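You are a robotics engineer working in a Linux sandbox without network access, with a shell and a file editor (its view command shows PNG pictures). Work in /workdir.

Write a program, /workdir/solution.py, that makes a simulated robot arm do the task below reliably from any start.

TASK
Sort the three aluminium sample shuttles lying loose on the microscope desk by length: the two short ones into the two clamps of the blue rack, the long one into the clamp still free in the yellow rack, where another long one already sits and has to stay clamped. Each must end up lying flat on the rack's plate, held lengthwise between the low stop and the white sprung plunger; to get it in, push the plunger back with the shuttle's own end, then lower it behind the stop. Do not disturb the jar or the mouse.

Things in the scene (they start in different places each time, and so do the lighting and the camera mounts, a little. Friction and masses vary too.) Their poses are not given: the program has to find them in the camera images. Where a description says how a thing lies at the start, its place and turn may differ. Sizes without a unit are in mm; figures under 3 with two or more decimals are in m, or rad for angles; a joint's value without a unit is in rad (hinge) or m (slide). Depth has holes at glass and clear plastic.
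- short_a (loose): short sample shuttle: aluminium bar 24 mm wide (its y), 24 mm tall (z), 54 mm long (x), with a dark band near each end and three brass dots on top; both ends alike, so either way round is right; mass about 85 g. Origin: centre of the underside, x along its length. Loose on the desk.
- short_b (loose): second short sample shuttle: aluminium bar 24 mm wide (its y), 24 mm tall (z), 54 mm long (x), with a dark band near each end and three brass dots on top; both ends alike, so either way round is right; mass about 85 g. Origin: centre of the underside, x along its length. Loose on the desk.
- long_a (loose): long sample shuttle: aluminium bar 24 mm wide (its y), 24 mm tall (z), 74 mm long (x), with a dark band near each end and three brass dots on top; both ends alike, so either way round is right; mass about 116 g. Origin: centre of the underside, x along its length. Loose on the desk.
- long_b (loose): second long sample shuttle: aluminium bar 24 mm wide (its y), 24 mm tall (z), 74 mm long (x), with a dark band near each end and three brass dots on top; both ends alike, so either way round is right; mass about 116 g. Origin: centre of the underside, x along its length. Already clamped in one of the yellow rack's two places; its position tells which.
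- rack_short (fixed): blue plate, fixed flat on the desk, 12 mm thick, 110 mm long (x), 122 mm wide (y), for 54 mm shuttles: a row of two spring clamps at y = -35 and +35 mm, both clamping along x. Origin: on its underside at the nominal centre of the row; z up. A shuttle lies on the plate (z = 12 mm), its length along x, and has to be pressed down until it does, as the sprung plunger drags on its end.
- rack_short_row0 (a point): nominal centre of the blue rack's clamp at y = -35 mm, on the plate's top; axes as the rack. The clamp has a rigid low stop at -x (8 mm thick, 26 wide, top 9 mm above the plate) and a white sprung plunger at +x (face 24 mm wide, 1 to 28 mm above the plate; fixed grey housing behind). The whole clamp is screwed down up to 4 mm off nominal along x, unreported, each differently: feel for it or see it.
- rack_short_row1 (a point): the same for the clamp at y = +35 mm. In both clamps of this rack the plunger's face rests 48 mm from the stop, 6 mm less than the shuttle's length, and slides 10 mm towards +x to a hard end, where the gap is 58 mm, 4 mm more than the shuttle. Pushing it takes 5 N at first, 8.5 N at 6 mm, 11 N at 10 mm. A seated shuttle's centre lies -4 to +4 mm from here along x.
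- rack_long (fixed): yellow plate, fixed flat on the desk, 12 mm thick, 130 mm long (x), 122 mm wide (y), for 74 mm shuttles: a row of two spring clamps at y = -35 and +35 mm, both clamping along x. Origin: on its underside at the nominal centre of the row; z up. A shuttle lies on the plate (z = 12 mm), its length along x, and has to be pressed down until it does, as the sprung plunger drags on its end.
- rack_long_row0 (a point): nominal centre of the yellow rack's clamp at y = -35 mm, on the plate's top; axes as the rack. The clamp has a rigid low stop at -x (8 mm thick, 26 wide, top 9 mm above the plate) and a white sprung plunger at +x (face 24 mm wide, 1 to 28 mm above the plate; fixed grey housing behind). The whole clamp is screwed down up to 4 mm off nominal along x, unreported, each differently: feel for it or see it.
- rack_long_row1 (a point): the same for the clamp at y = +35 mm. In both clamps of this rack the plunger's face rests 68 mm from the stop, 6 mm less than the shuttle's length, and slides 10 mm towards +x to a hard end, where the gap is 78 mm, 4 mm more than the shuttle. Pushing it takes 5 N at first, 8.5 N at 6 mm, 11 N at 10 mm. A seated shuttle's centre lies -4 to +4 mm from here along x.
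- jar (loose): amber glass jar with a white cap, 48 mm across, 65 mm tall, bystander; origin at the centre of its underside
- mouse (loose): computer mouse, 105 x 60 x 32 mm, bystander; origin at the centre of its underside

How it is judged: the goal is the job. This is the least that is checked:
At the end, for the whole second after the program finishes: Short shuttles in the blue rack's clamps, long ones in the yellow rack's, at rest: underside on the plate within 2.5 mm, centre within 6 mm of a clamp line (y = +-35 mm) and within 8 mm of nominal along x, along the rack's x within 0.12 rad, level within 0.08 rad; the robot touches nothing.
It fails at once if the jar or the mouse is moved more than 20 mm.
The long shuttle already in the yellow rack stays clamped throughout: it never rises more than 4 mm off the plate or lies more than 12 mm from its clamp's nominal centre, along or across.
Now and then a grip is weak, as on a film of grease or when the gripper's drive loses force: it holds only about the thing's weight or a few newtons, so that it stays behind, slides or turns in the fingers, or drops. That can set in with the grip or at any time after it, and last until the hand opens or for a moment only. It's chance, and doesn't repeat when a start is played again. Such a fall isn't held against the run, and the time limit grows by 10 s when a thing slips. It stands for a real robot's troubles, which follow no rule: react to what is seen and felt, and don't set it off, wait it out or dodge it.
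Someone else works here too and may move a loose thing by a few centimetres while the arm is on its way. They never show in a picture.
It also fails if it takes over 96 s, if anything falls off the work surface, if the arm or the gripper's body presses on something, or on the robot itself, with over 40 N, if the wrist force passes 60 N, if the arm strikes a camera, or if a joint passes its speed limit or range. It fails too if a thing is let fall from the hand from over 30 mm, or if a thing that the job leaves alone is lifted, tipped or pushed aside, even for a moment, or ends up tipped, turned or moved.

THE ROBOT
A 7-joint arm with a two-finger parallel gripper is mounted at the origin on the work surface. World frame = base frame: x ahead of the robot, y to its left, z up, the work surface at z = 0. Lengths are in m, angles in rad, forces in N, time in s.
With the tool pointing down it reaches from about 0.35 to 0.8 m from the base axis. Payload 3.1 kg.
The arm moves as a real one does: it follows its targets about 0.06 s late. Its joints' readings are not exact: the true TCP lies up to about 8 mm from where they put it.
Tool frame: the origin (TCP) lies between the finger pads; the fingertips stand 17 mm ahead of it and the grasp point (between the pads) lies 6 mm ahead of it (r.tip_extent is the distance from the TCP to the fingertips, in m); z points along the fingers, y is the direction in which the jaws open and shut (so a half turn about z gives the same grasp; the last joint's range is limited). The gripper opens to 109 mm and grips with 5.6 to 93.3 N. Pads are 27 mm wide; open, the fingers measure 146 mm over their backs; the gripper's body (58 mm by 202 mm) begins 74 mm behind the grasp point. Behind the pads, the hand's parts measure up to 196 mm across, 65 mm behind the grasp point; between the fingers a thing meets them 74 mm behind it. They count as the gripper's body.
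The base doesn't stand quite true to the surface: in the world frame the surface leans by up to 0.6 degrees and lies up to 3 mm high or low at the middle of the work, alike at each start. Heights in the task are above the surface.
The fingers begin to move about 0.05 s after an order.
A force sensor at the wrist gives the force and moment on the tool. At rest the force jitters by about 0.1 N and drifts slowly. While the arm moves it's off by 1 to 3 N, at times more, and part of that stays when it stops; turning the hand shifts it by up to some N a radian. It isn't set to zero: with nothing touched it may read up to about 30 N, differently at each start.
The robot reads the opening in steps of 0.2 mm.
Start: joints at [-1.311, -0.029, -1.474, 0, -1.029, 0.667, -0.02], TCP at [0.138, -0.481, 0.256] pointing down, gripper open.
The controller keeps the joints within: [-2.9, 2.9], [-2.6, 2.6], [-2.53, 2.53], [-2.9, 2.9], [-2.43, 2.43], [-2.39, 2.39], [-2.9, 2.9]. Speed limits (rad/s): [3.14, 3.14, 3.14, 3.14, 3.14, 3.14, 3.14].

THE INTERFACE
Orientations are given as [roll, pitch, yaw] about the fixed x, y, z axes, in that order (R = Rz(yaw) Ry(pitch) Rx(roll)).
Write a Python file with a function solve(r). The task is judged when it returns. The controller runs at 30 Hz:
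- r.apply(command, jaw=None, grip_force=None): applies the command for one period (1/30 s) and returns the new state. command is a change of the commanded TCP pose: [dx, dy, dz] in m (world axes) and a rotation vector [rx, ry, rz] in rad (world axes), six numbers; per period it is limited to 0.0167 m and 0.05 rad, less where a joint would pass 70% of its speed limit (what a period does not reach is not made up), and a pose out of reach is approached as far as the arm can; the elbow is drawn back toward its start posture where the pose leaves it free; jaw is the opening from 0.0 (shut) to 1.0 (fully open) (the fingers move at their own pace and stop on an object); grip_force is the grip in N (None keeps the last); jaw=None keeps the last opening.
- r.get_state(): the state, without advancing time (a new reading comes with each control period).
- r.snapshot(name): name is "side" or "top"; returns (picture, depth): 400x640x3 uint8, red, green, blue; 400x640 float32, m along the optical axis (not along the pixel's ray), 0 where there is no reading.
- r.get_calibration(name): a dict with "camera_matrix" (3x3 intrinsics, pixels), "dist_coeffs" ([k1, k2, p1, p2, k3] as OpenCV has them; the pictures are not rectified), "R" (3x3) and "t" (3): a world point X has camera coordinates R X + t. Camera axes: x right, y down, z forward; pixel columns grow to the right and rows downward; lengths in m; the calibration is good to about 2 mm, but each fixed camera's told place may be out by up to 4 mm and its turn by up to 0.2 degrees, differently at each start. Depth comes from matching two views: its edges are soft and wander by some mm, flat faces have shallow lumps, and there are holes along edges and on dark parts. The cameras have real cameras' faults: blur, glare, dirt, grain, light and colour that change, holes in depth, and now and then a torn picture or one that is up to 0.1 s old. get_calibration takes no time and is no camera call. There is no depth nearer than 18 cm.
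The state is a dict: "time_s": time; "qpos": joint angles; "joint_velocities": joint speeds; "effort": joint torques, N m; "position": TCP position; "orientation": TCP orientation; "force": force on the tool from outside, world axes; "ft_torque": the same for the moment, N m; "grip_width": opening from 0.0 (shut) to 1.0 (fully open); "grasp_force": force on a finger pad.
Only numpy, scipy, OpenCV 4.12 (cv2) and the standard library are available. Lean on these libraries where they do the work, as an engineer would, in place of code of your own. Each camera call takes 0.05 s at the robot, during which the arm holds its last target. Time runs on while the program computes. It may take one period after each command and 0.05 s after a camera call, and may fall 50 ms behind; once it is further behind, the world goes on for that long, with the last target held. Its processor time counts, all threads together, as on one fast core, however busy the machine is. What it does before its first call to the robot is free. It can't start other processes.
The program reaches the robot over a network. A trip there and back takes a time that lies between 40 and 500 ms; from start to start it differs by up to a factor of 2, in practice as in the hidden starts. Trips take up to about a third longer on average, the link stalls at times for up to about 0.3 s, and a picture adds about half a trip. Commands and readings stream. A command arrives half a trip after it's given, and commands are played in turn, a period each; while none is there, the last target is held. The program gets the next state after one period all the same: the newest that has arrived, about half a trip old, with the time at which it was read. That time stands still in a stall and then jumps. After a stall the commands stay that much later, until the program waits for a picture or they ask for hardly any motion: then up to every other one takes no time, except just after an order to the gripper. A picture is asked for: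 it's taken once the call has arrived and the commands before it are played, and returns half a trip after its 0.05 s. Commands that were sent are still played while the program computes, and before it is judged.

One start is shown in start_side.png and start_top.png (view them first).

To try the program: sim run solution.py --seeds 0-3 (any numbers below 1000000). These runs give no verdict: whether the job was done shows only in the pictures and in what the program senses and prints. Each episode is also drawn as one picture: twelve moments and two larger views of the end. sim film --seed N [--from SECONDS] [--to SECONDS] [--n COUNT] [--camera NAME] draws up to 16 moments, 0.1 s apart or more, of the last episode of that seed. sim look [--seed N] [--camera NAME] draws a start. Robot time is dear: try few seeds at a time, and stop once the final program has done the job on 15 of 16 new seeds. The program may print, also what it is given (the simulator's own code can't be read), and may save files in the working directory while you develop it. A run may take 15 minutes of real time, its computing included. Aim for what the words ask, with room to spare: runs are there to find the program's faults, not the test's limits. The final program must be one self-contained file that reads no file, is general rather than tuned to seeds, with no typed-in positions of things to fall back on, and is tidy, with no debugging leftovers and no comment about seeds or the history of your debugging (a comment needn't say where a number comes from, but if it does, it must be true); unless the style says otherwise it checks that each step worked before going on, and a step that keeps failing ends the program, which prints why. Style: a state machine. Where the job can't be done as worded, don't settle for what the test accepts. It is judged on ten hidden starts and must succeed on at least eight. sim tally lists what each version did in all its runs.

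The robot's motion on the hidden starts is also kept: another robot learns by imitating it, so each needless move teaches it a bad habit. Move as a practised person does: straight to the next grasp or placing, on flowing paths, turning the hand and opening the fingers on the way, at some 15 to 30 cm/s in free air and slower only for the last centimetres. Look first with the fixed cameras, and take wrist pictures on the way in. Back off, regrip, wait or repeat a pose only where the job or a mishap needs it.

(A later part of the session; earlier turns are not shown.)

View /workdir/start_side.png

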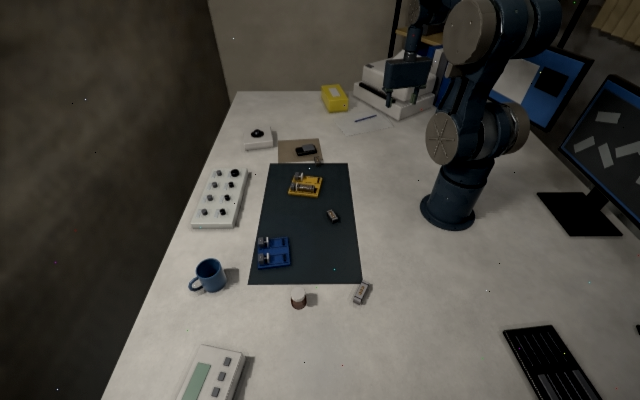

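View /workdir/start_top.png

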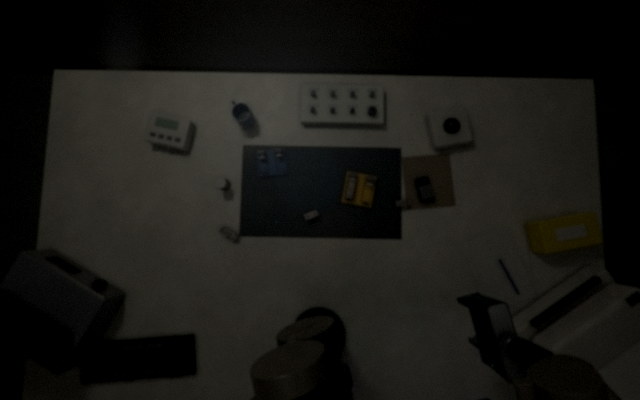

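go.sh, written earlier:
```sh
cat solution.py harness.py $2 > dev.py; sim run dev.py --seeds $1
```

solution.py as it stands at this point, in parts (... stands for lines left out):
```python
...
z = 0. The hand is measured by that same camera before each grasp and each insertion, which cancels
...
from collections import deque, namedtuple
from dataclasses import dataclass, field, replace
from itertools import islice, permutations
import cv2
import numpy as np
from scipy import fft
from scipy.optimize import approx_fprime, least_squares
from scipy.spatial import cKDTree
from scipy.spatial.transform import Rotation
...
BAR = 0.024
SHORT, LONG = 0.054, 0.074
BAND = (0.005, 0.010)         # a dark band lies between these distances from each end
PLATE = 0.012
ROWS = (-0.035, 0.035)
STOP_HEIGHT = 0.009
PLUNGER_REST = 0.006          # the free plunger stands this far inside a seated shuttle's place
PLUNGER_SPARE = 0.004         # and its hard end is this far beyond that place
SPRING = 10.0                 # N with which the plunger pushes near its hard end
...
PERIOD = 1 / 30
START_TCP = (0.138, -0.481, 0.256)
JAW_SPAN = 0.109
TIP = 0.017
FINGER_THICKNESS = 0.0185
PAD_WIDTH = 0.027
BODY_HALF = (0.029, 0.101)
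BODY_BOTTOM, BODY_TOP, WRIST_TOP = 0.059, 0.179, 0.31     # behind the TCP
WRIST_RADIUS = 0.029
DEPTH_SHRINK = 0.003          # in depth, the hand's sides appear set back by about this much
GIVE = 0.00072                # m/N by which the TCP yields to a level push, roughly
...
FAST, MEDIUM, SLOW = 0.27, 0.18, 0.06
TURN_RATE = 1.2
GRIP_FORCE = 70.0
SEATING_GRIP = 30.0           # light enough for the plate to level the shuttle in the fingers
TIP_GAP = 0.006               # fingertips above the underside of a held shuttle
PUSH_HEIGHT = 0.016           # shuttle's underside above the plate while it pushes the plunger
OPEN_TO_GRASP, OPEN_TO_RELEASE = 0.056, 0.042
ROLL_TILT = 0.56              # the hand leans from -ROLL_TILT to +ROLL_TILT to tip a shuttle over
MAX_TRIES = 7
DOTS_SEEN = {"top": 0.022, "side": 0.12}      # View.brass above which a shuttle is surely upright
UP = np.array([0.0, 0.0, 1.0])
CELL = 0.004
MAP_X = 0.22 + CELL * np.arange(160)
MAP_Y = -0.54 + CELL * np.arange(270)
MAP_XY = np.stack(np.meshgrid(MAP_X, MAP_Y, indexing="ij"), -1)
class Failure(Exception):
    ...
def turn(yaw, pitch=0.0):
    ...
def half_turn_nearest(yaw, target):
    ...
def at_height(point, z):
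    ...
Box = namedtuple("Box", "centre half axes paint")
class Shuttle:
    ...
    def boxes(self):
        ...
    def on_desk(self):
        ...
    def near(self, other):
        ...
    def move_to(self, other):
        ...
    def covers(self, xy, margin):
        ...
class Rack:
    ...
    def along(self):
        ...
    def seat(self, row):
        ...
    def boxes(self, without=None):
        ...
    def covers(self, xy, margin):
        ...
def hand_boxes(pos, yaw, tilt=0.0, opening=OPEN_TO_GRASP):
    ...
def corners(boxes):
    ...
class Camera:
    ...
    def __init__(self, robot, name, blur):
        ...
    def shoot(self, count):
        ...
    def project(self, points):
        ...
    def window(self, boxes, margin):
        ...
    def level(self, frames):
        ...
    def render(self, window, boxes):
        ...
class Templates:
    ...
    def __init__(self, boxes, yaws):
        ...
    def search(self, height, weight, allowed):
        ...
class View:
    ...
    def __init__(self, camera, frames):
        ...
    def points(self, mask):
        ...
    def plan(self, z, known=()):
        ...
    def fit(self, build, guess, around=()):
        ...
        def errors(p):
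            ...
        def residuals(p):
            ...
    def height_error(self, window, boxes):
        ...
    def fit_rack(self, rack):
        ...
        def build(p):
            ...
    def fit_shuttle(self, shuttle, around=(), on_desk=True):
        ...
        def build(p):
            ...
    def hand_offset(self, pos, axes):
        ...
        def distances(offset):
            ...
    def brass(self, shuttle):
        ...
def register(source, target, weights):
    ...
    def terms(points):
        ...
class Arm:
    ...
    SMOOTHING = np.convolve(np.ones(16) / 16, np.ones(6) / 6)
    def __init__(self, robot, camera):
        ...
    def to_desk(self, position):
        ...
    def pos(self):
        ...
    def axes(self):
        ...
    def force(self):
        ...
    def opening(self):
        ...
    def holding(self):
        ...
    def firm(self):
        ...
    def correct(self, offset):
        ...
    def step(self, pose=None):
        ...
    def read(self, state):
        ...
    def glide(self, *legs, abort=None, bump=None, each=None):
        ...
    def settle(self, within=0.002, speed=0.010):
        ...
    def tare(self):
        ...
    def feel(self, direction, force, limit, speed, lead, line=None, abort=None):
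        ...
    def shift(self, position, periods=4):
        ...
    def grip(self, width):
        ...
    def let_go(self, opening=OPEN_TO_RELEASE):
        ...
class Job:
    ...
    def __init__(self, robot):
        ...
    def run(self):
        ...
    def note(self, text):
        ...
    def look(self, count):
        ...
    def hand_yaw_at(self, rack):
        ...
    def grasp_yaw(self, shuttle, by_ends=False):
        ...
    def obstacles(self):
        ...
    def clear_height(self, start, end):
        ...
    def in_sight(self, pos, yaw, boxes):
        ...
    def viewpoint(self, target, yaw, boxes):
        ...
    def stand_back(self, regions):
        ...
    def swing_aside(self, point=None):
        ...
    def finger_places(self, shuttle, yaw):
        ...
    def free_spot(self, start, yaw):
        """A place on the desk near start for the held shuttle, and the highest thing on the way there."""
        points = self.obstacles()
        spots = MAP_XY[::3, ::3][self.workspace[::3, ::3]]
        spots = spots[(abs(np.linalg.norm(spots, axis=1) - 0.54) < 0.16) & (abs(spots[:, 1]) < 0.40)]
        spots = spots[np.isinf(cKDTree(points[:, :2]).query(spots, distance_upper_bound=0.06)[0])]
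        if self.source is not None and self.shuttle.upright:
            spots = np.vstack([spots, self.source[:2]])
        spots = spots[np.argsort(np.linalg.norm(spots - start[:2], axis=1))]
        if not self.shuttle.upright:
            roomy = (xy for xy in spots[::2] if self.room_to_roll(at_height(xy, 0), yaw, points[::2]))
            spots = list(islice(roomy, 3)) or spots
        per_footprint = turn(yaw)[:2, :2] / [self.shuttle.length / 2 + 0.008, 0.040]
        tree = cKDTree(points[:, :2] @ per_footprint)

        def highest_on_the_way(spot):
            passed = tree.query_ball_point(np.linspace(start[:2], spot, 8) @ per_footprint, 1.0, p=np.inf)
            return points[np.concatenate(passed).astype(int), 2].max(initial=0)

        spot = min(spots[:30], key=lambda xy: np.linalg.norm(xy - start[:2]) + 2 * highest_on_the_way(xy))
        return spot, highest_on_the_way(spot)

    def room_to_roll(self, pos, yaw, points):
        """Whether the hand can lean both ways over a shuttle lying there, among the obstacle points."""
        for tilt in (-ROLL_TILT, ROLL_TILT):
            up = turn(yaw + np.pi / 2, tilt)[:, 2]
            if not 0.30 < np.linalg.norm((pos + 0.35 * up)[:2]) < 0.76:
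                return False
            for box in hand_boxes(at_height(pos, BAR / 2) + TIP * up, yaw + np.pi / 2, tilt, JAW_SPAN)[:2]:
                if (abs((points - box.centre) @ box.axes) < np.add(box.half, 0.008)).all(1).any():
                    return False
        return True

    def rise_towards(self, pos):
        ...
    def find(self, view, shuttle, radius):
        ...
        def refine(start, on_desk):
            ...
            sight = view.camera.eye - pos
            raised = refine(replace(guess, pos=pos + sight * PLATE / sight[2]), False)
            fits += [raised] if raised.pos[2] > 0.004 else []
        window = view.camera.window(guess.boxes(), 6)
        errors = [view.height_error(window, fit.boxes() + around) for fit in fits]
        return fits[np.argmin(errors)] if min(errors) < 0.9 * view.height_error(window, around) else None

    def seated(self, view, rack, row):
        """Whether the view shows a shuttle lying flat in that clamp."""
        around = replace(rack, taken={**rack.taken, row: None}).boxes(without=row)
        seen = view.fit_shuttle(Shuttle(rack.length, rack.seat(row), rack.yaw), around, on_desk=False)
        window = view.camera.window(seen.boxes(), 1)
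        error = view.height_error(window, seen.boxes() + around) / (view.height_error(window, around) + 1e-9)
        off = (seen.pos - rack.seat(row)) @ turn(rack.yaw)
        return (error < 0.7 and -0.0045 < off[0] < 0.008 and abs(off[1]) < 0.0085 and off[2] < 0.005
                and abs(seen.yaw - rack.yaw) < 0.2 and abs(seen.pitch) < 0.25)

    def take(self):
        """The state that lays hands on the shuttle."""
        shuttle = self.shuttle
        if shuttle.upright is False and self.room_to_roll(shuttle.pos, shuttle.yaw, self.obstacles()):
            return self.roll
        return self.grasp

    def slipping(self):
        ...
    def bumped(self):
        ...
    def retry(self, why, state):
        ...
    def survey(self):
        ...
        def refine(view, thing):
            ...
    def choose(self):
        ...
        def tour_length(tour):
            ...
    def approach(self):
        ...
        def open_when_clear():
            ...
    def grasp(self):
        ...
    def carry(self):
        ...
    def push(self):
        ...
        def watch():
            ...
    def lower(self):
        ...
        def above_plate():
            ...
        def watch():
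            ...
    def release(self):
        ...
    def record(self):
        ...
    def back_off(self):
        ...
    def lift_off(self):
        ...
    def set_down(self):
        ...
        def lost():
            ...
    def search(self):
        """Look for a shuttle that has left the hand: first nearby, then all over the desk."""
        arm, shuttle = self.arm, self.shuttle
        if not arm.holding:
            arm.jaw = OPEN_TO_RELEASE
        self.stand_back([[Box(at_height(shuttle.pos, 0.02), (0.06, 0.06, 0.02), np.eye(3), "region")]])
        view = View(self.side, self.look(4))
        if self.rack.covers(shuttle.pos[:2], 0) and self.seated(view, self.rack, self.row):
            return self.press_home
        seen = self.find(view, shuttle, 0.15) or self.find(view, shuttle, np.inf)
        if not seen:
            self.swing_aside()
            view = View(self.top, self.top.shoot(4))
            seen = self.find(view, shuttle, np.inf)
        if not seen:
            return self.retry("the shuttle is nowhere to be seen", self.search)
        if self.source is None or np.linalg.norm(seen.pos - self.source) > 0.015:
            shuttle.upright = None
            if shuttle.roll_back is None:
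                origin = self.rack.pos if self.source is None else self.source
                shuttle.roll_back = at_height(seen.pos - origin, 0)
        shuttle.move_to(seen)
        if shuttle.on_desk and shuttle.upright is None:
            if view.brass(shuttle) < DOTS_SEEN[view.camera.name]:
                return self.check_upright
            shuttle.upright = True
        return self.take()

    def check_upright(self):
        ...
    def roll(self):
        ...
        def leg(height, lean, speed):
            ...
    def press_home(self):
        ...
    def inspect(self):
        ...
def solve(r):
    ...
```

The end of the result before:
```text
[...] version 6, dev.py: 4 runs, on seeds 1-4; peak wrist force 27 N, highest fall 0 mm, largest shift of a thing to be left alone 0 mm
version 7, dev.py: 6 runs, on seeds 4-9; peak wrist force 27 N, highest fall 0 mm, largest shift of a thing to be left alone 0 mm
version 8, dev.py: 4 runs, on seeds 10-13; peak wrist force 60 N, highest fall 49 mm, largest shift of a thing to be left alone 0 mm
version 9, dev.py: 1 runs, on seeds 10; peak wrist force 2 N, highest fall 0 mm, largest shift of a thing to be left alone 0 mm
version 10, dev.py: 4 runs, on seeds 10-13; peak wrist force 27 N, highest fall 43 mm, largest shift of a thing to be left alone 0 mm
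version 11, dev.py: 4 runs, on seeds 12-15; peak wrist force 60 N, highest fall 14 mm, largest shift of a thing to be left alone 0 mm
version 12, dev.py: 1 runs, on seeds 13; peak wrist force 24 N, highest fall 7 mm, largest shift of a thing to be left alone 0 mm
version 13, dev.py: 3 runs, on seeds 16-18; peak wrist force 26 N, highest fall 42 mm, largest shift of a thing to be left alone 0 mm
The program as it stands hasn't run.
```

```bash
cd /workdir && python3 - <<'E'
s=open('solution.py').read()
s=s.replace("""self.room_to_roll(at_height(xy, 0), yaw, points[::2]))""","""self.room_to_roll(at_height(xy, 0), yaw, points, 0.02))""")
s=s.replace("""    def room_to_roll(self, pos, yaw, points):""","""    def room_to_roll(self, pos, yaw, points, margin):""")
s=s.replace("""            if not 0.30 < np.linalg.norm((pos + 0.35 * up)[:2]) < 0.76:""","""            if not 0.29 + margin < np.linalg.norm((pos + 0.35 * up)[:2]) < 0.77 - margin:""")
s=s.replace("""np.add(box.half, 0.008)).all(1).any():""","""np.add(box.half, margin)).all(1).any():""")
s=s.replace("""        if shuttle.upright is False and self.room_to_roll(shuttle.pos, shuttle.yaw, self.obstacles()):
            return self.roll
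        return self.grasp
""","""        if shuttle.upright is not False:
            return self.grasp
        if self.room_to_roll(shuttle.pos, shuttle.yaw, self.obstacles(), 0.006):
            return self.roll
        return self.retry("there is no room to turn the shuttle over", self.grasp)
""")
open('solution.py','w').write(s)
E
cat bench.py off.py; ls data
```

```text
from off import *
import glob,solution
from multiprocessing import Pool
class Rob:
    def __init__(s,cal,fr):s.cal=cal;s.fr={k:list(v) for k,v in fr.items()}
    def get_calibration(s,n):return s.cal[n]
    def snapshot(s,n):s.fr[n].append(s.fr[n].pop(0));return s.fr[n][-1]
    def get_state(s):return dict(time_s=0,orientation=[3.14,0,1.85],force=np.zeros(3),position=np.zeros(3))
def job(name):
    if name[0]=='c':
        d=pickle.load(open(f'data/{name}.pkl','rb'));cal={n:d[n+'_cal'] for n in('top','side')};fr={n:d[n][:3] for n in cal}
    else:
        d=load(name[1:]);cal=d['cal'];fr={n:[f for a,m,s,f in d['shots'] if m==n][:3] for n in cal}
    J=Job(Rob(cal,fr));J.survey();return J,fr,d
names=[f'c{k}' for k in range(10)]+['r17','r18','r16','r19']
def one(name):
    J,fr,d=job(name);out=[]
    for s in J.loose:
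        for sel in(fr['side'],fr['side'][:1],fr['side'][1:2],fr['side'][2:]):
            s0=s.pos;s.pos=s0+[.02,.02,0];f=J.find(View(J.side,sel),s,.08);s.pos=s0
            out.append([len(sel)]+([99,99,99,0] if f is None else [*((f.pos-s.pos)@turn(s.yaw))[:2]*1e3,(half_turn_nearest(f.yaw,s.yaw)-s.yaw)*57,f.on_desk]))
    return out
if __name__=='__main__':
    R=np.vstack(Pool(4).map(one,names))
    for n in(3,1):
        r=R[R[:,0]==n][:,1:];print(n,len(r),'median',np.median(abs(r),0),'p90',np.percentile(abs(r),90,axis=0));print(r[(abs(r[:,:3])>[5,5,10]).any(1)|(r[:,3]==0)])
import pickle,zlib,numpy as np,cv2
from solution import *
np.set_printoptions(suppress=True,linewidth=200,precision=1)
cv2.setNumThreads(1)
class Fake:
    def __init__(s,cal):s.cal=cal
    def get_calibration(s,n):return s.cal[n]
def load(k):
    b=open(f'data/r{k}.pkl','rb').read()
    d=pickle.loads(zlib.decompress(b) if b[0]==0x78 else b)
    d['shots']=[(a,n,s,(f[0],f[1].astype('f')/1e4 if f[1].dtype==np.uint16 else f[1])) for a,n,s,f in d['shots']]
    cams={}
    for n,bl in(('top',1.1),('side',.6)):
        c=Camera(Fake(d['cal']),n,bl);c.level([f for a,m,s,f in d['shots'] if m==n][:3]);cams[n]=c
    d['cams']=cams
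    return d
def pose(c,s):
    return (s['position']-c.desk_origin)@c.desk_axes, c.desk_axes.T@Rotation.from_euler('xyz',s['orientation']).as_matrix()
c0.pkl
c1.pkl
c2.pkl
c3.pkl
c4.pkl
c5.pkl
c6.pkl
c7.pkl
c8.pkl
c9.pkl
e0.pkl
e1.pkl
e2.pkl
items.pkl
r0.pkl
r1.pkl
r10.pkl
r11.pkl
r12.pkl
r13.pkl
r14.pkl
r15.pkl
r16.pkl
r17.pkl
r18.pkl
r19.pkl
r2.pkl
r20.pkl
r21.pkl
r22.pkl
r23.pkl
r24.pkl
r25.pkl
r26.pkl
r27.pkl
r28.pkl
r3.pkl
```

```bash
cd /workdir && cat > t20.py <<'E'
from bench import *
np.set_printoptions(precision=3)
J,fr,d=job('r28')
for a,n,s,f in d['shots']: print(a,n,round(s['time_s'],1),end=' | ')
print()
for e in d['ev'][:14]: print(e[0],round(e[1],1),e[5],e[6],e[7])
sh=[f for a,n,s,f in d['shots'] if a=='search' and n=='side'][:4]
ev=[e for e in d['ev'] if e[0]=='carry'][0]
s=min(J.loose,key=lambda s:np.linalg.norm(s.pos-d['ev'][0][7]));J.rack=J.racks[ev[5]];J.row=ev[6]
print(J.rack.seat(J.row),J.rack.yaw,s.length)
s.pos=ev[7];s.yaw=J.hand_yaw_at(J.rack)
v=View(J.side,sh)
others=[t for t in J.loose if t is not s]
plan=v.plan(.022,[t.boxes() for t in [*J.racks.values(),*others]])
dist=np.linalg.norm(MAP_XY-s.pos[:2],axis=-1)
print(J.shuttle_templates[s.length].search(*plan,dist<.08))
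around=J.rack.boxes()
for st in (s,Shuttle(s.length,J.rack.seat(J.row)+UP*.005,J.rack.yaw)):
  f=st
  for _ in range(2): f=v.fit_shuttle(f,around,False)
  w=v.camera.window(f.boxes(),6)
  print(f.pos,f.yaw,f.pitch,v.height_error(w,f.boxes()+around),v.height_error(w,around))
w=J.side.window(J.rack.boxes(),10)
im=np.mean([p[w] for p in v.pictures],0).astype('uint8')[...,::-1]
cv2.imwrite('pics/o.png',cv2.resize(im,None,fx=8,fy=8,interpolation=cv2.INTER_CUBIC))
E
python3 t20.py
```

View /workdir/pics/o.png

```text
survey top 0.2 | survey top 0.3 | survey top 0.5 | survey side 0.6 | survey side 0.8 | survey side 0.9 | approach side 4.4 | approach side 4.6 | approach side 4.7 | search side 10.3 | search side 10.5 | search side 10.6 | search side 10.7 | search top 13.9 | search top 14.1 | search top 14.2 | search top 14.3 | search side 25.3 | search side 25.5 | search side 25.6 | search side 25.8 | carry side 30.2 | carry side 30.4 | approach side 37.3 | carry side 42.4 | carry side 42.6 | approach side 48.0 | search side 53.3 | search side 53.4 | search side 53.5 | search side 53.7 | carry side 58.5 | carry side 58.6 | inspect side 64.2 | inspect side 64.5 | inspect side 64.7 | park top 68.4 | park top 68.5 | park top 68.7 | park top 68.8 | park side 69.2 | park side 69.4 | park side 69.5 | park side 69.6 | 
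choose 1.4 0.054 0 [ 0.455 -0.149  0.   ]
approach 4.9 0.054 0 [ 0.484 -0.132  0.   ]
grasp 7.1 0.054 0 [ 0.484 -0.132  0.   ]
carry 8.9 0.054 0 [ 0.624 -0.117  0.05 ]
search 14.7 0.054 0 [ 0.649 -0.116  0.016]
grasp 19.8 0.054 0 [ 0.649 -0.116  0.016]
lift_off 20.6 0.054 0 [ 0.649 -0.116  0.016]
set_down 23.7 0.054 0 [ 0.653 -0.204  0.004]
search 25.8 0.054 0 [ 0.654 -0.201  0.   ]
grasp 28.3 0.054 0 [ 0.654 -0.201  0.   ]
carry 30.4 0.054 0 [ 0.639 -0.118  0.031]
push 31.6 0.054 0 [ 0.66  -0.122  0.027]
lower 33.9 0.054 0 [ 0.659 -0.122  0.011]
release 34.2 0.054 0 [ 0.659 -0.122  0.011]
[ 0.657 -0.121  0.012] 6.109301199122914 0.054
(np.float32(0.6462891), array([ 0.7  , -0.136,  0.   ]), np.float64(1.5707963267948966))
[ 0.649 -0.116  0.026] 4.317385570060269 0.668858990220855 0.0044731656 0.012035707
[ 0.648 -0.112  0.022] 6.310739043925138 0.100059419285474 0.003860235 0.010932445
```

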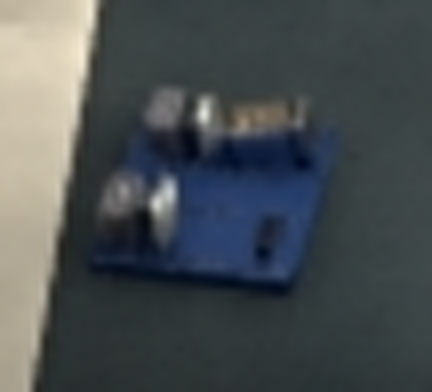

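```bash
cd /workdir && python3 - <<'E'
s=open('solution.py').read()
a=s.index("    def seated(self, view, rack, row):");b=s.index("    def take(self):")
s=s[:a]+'''    def at_clamp(self, view, rack, row):
        """The shuttle that the view shows in or on that clamp, or None."""
        around = replace(rack, taken={**rack.taken, row: None}).boxes(without=row)
        seen = view.fit_shuttle(Shuttle(rack.length, rack.seat(row), rack.yaw), around, on_desk=False)
        window = view.camera.window(seen.boxes(), 1)
        explains = view.height_error(window, seen.boxes() + around) < 0.7 * view.height_error(window, around)
        return seen if explains and seen.pos[2] > 0.002 else None

    def seated(self, view, rack, row):
        """Whether the view shows a shuttle lying flat in that clamp."""
        seen = self.at_clamp(view, rack, row)
        if not seen:
            return False
        off = (seen.pos - rack.seat(row)) @ turn(rack.yaw)
        return (-0.0045 < off[0] < 0.008 and abs(off[1]) < 0.0085 and off[2] < 0.005
                and abs(seen.yaw - rack.yaw) < 0.2 and abs(seen.pitch) < 0.25)

'''+s[b:]
s=s.replace("""        if self.rack.covers(shuttle.pos[:2], 0) and self.seated(view, self.rack, self.row):
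            return self.press_home
        seen = self.find(view, shuttle, 0.15) or self.find(view, shuttle, np.inf)
        if not seen:
""","""        over_rack = self.rack.covers(shuttle.pos[:2], 0.01)
        if over_rack and self.seated(view, self.rack, self.row):
            return self.press_home
        seen = self.find(view, shuttle, 0.15)
        if not seen and over_rack:
            seen = self.at_clamp(view, self.rack, self.row)
        seen = seen or self.find(view, shuttle, np.inf)
        if not seen:
""")
open('solution.py','w').write(s)
E
cat >> t20.py <<'E'
print(J.at_clamp(v,J.rack,J.row), J.at_clamp(v,J.rack,1-J.row))
for name in names:
    J,fr,d=job(name);v=View(J.side,fr['side'])
    print(name,[(row in q.taken,J.at_clamp(v,q,row) is not None) for q in J.racks.values() for row in(0,1)])
E
python3 t20.py | tail -16; (echo MODE=1; cat inj2.py) > i.py; bash go.sh 16-16 i.py
```

```text
[ 0.648 -0.112  0.022] 6.310739043925138 0.100059419285474 0.003860235 0.010932445
Shuttle(length=0.054, pos=array([ 0.649, -0.113,  0.021]), yaw=np.float64(6.312923428407725), pitch=np.float64(0.07361271701581931), upright=True, roll_back=None, tries=0, missed=[]) None
c0 [(True, True), (False, False), (False, False), (False, False)]
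c1 [(False, False), (True, True), (False, False), (False, False)]
c2 [(False, False), (True, True), (False, False), (False, False)]
c3 [(True, True), (False, False), (False, False), (False, False)]
c4 [(False, False), (True, True), (False, False), (False, False)]
c5 [(True, True), (False, False), (False, False), (False, False)]
c6 [(False, False), (True, True), (False, False), (False, False)]
c7 [(True, True), (False, False), (False, False), (False, False)]
c8 [(False, False), (True, True), (False, False), (False, False)]
c9 [(True, True), (False, False), (False, False), (False, False)]
r17 [(False, False), (True, True), (False, False), (False, False)]
r18 [(True, True), (False, False), (False, False), (False, False)]
r16 [(True, True), (False, False), (False, False), (False, False)]
r19 [(False, False), (True, True), (False, False), (False, False)]
seed 16: ran (91.08 s, 3.51 s of it while the program computed)
  peaks (forces smoothed over 0.04 s; joint_speed as a share of its limit): {'wrist_N': 26.71, 'joint_speed': 0.35}; upsets: ['short_a was moved 20 mm at 31.2 s']
  printed:
    MODE 1
    INJECT carry 9.1
     10.2 s  the shuttle slipped
      SEAT False 0.054 0 [  4.1 -11.5 -20.3] 0.14 0.01
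      brass side 0.019 [ 0.547 -0.217  0.   ] 2.18
      brass top 0.059 [ 0.545 -0.22   0.   ] 2.19
     24.9 s  a 54 mm shuttle is clamped
     36.0 s  a 74 mm shuttle is clamped
     39.3 s  the shuttle has moved
    INJECT carry 42.4
     43.3 s  the shuttle slipped
      brass side 0.068 [0.53  0.269 0.   ] 0.95
      brass top 0.079 [0.532 0.272 0.   ] 0.93
     51.2 s  the grasp missed
      brass side 0.051 [0.53  0.269 0.   ] 0.95
      brass top 0.077 [0.531 0.271 0.   ] 0.93
     59.3 s  the grasp missed
      brass side 0.051 [0.53  0.269 0.   ] 0.96
      brass top 0.073 [0.532 0.272 0.   ] 0.93
     67.2 s  the grasp missed
      brass side 0.051 [0.53  0.269 0.   ] 0.95
      brass top 0.065 [0.531 0.271 0.   ] 0.93
     82.6 s  a 54 mm shuttle is clamped
      SEAT True 0.074 1 [-0.8 -1.2  1.2] 0.02 -0.03
      SEAT True 0.054 0 [ 1.5 -1.5 -1.7] 0.01 -0.06
      SEAT True 0.054 1 [0.9 1.6 1.4] 0.04 -0.06
     84.7 s  all shuttles are clamped
     survey@0.0 choose@1.7 approach@1.7 grasp@4.6(yaw -2.11) carry@6.9 search@10.2 check_upright@12.4 grasp@15.7(yaw -0.95) carry@19.2 push@21.8[ 7.7  0.7 14.5] lower@23.0[ 3.1 -0.7  0.1] release@24.7 record@24.9
     choose@24.9 approach@24.9 grasp@27.3(yaw -0.59) carry@29.7 push@32.6[ 5.9 -0.8 14.6] lower@33.8[1.5 0.4 1.3] release@35.7 record@36.0
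     choose@36.0 approach@36.0 grasp@39.3(yaw 1.49) carry@41.5 search@43.3 check_upright@45.6 grasp@48.2(yaw 0.93) search@51.2 check_upright@53.5 grasp@56.3(yaw 0.93) search@59.3 check_upright@61.5 grasp@64.3(yaw 0.93) search@67.2 check_upright@69.5 grasp@72.2(yaw 0.93) carry@75.7 push@79.1[12.9 -0.6 14.3] lower@80.2[ 8.2 -0.  -1.5] release@82.4 record@82.6
     choose@82.6 inspect@82.6
    END 84.6667
    TOP 0.074 0 pre [0.5 0.9] -0.003 brass 8.1
    TOP 0.074 1 put [1.3 3.3] 0.02 brass 9.3
    TOP 0.054 0 put [ 0.7 -2.4] -0.037 brass 7.2
    TOP 0.054 1 put [-0.5  0.4] 0.011 brass 9.9
    saved 29
seed 16 drawn, picture: /workdir/pics/film_44_16.png
1 run
```

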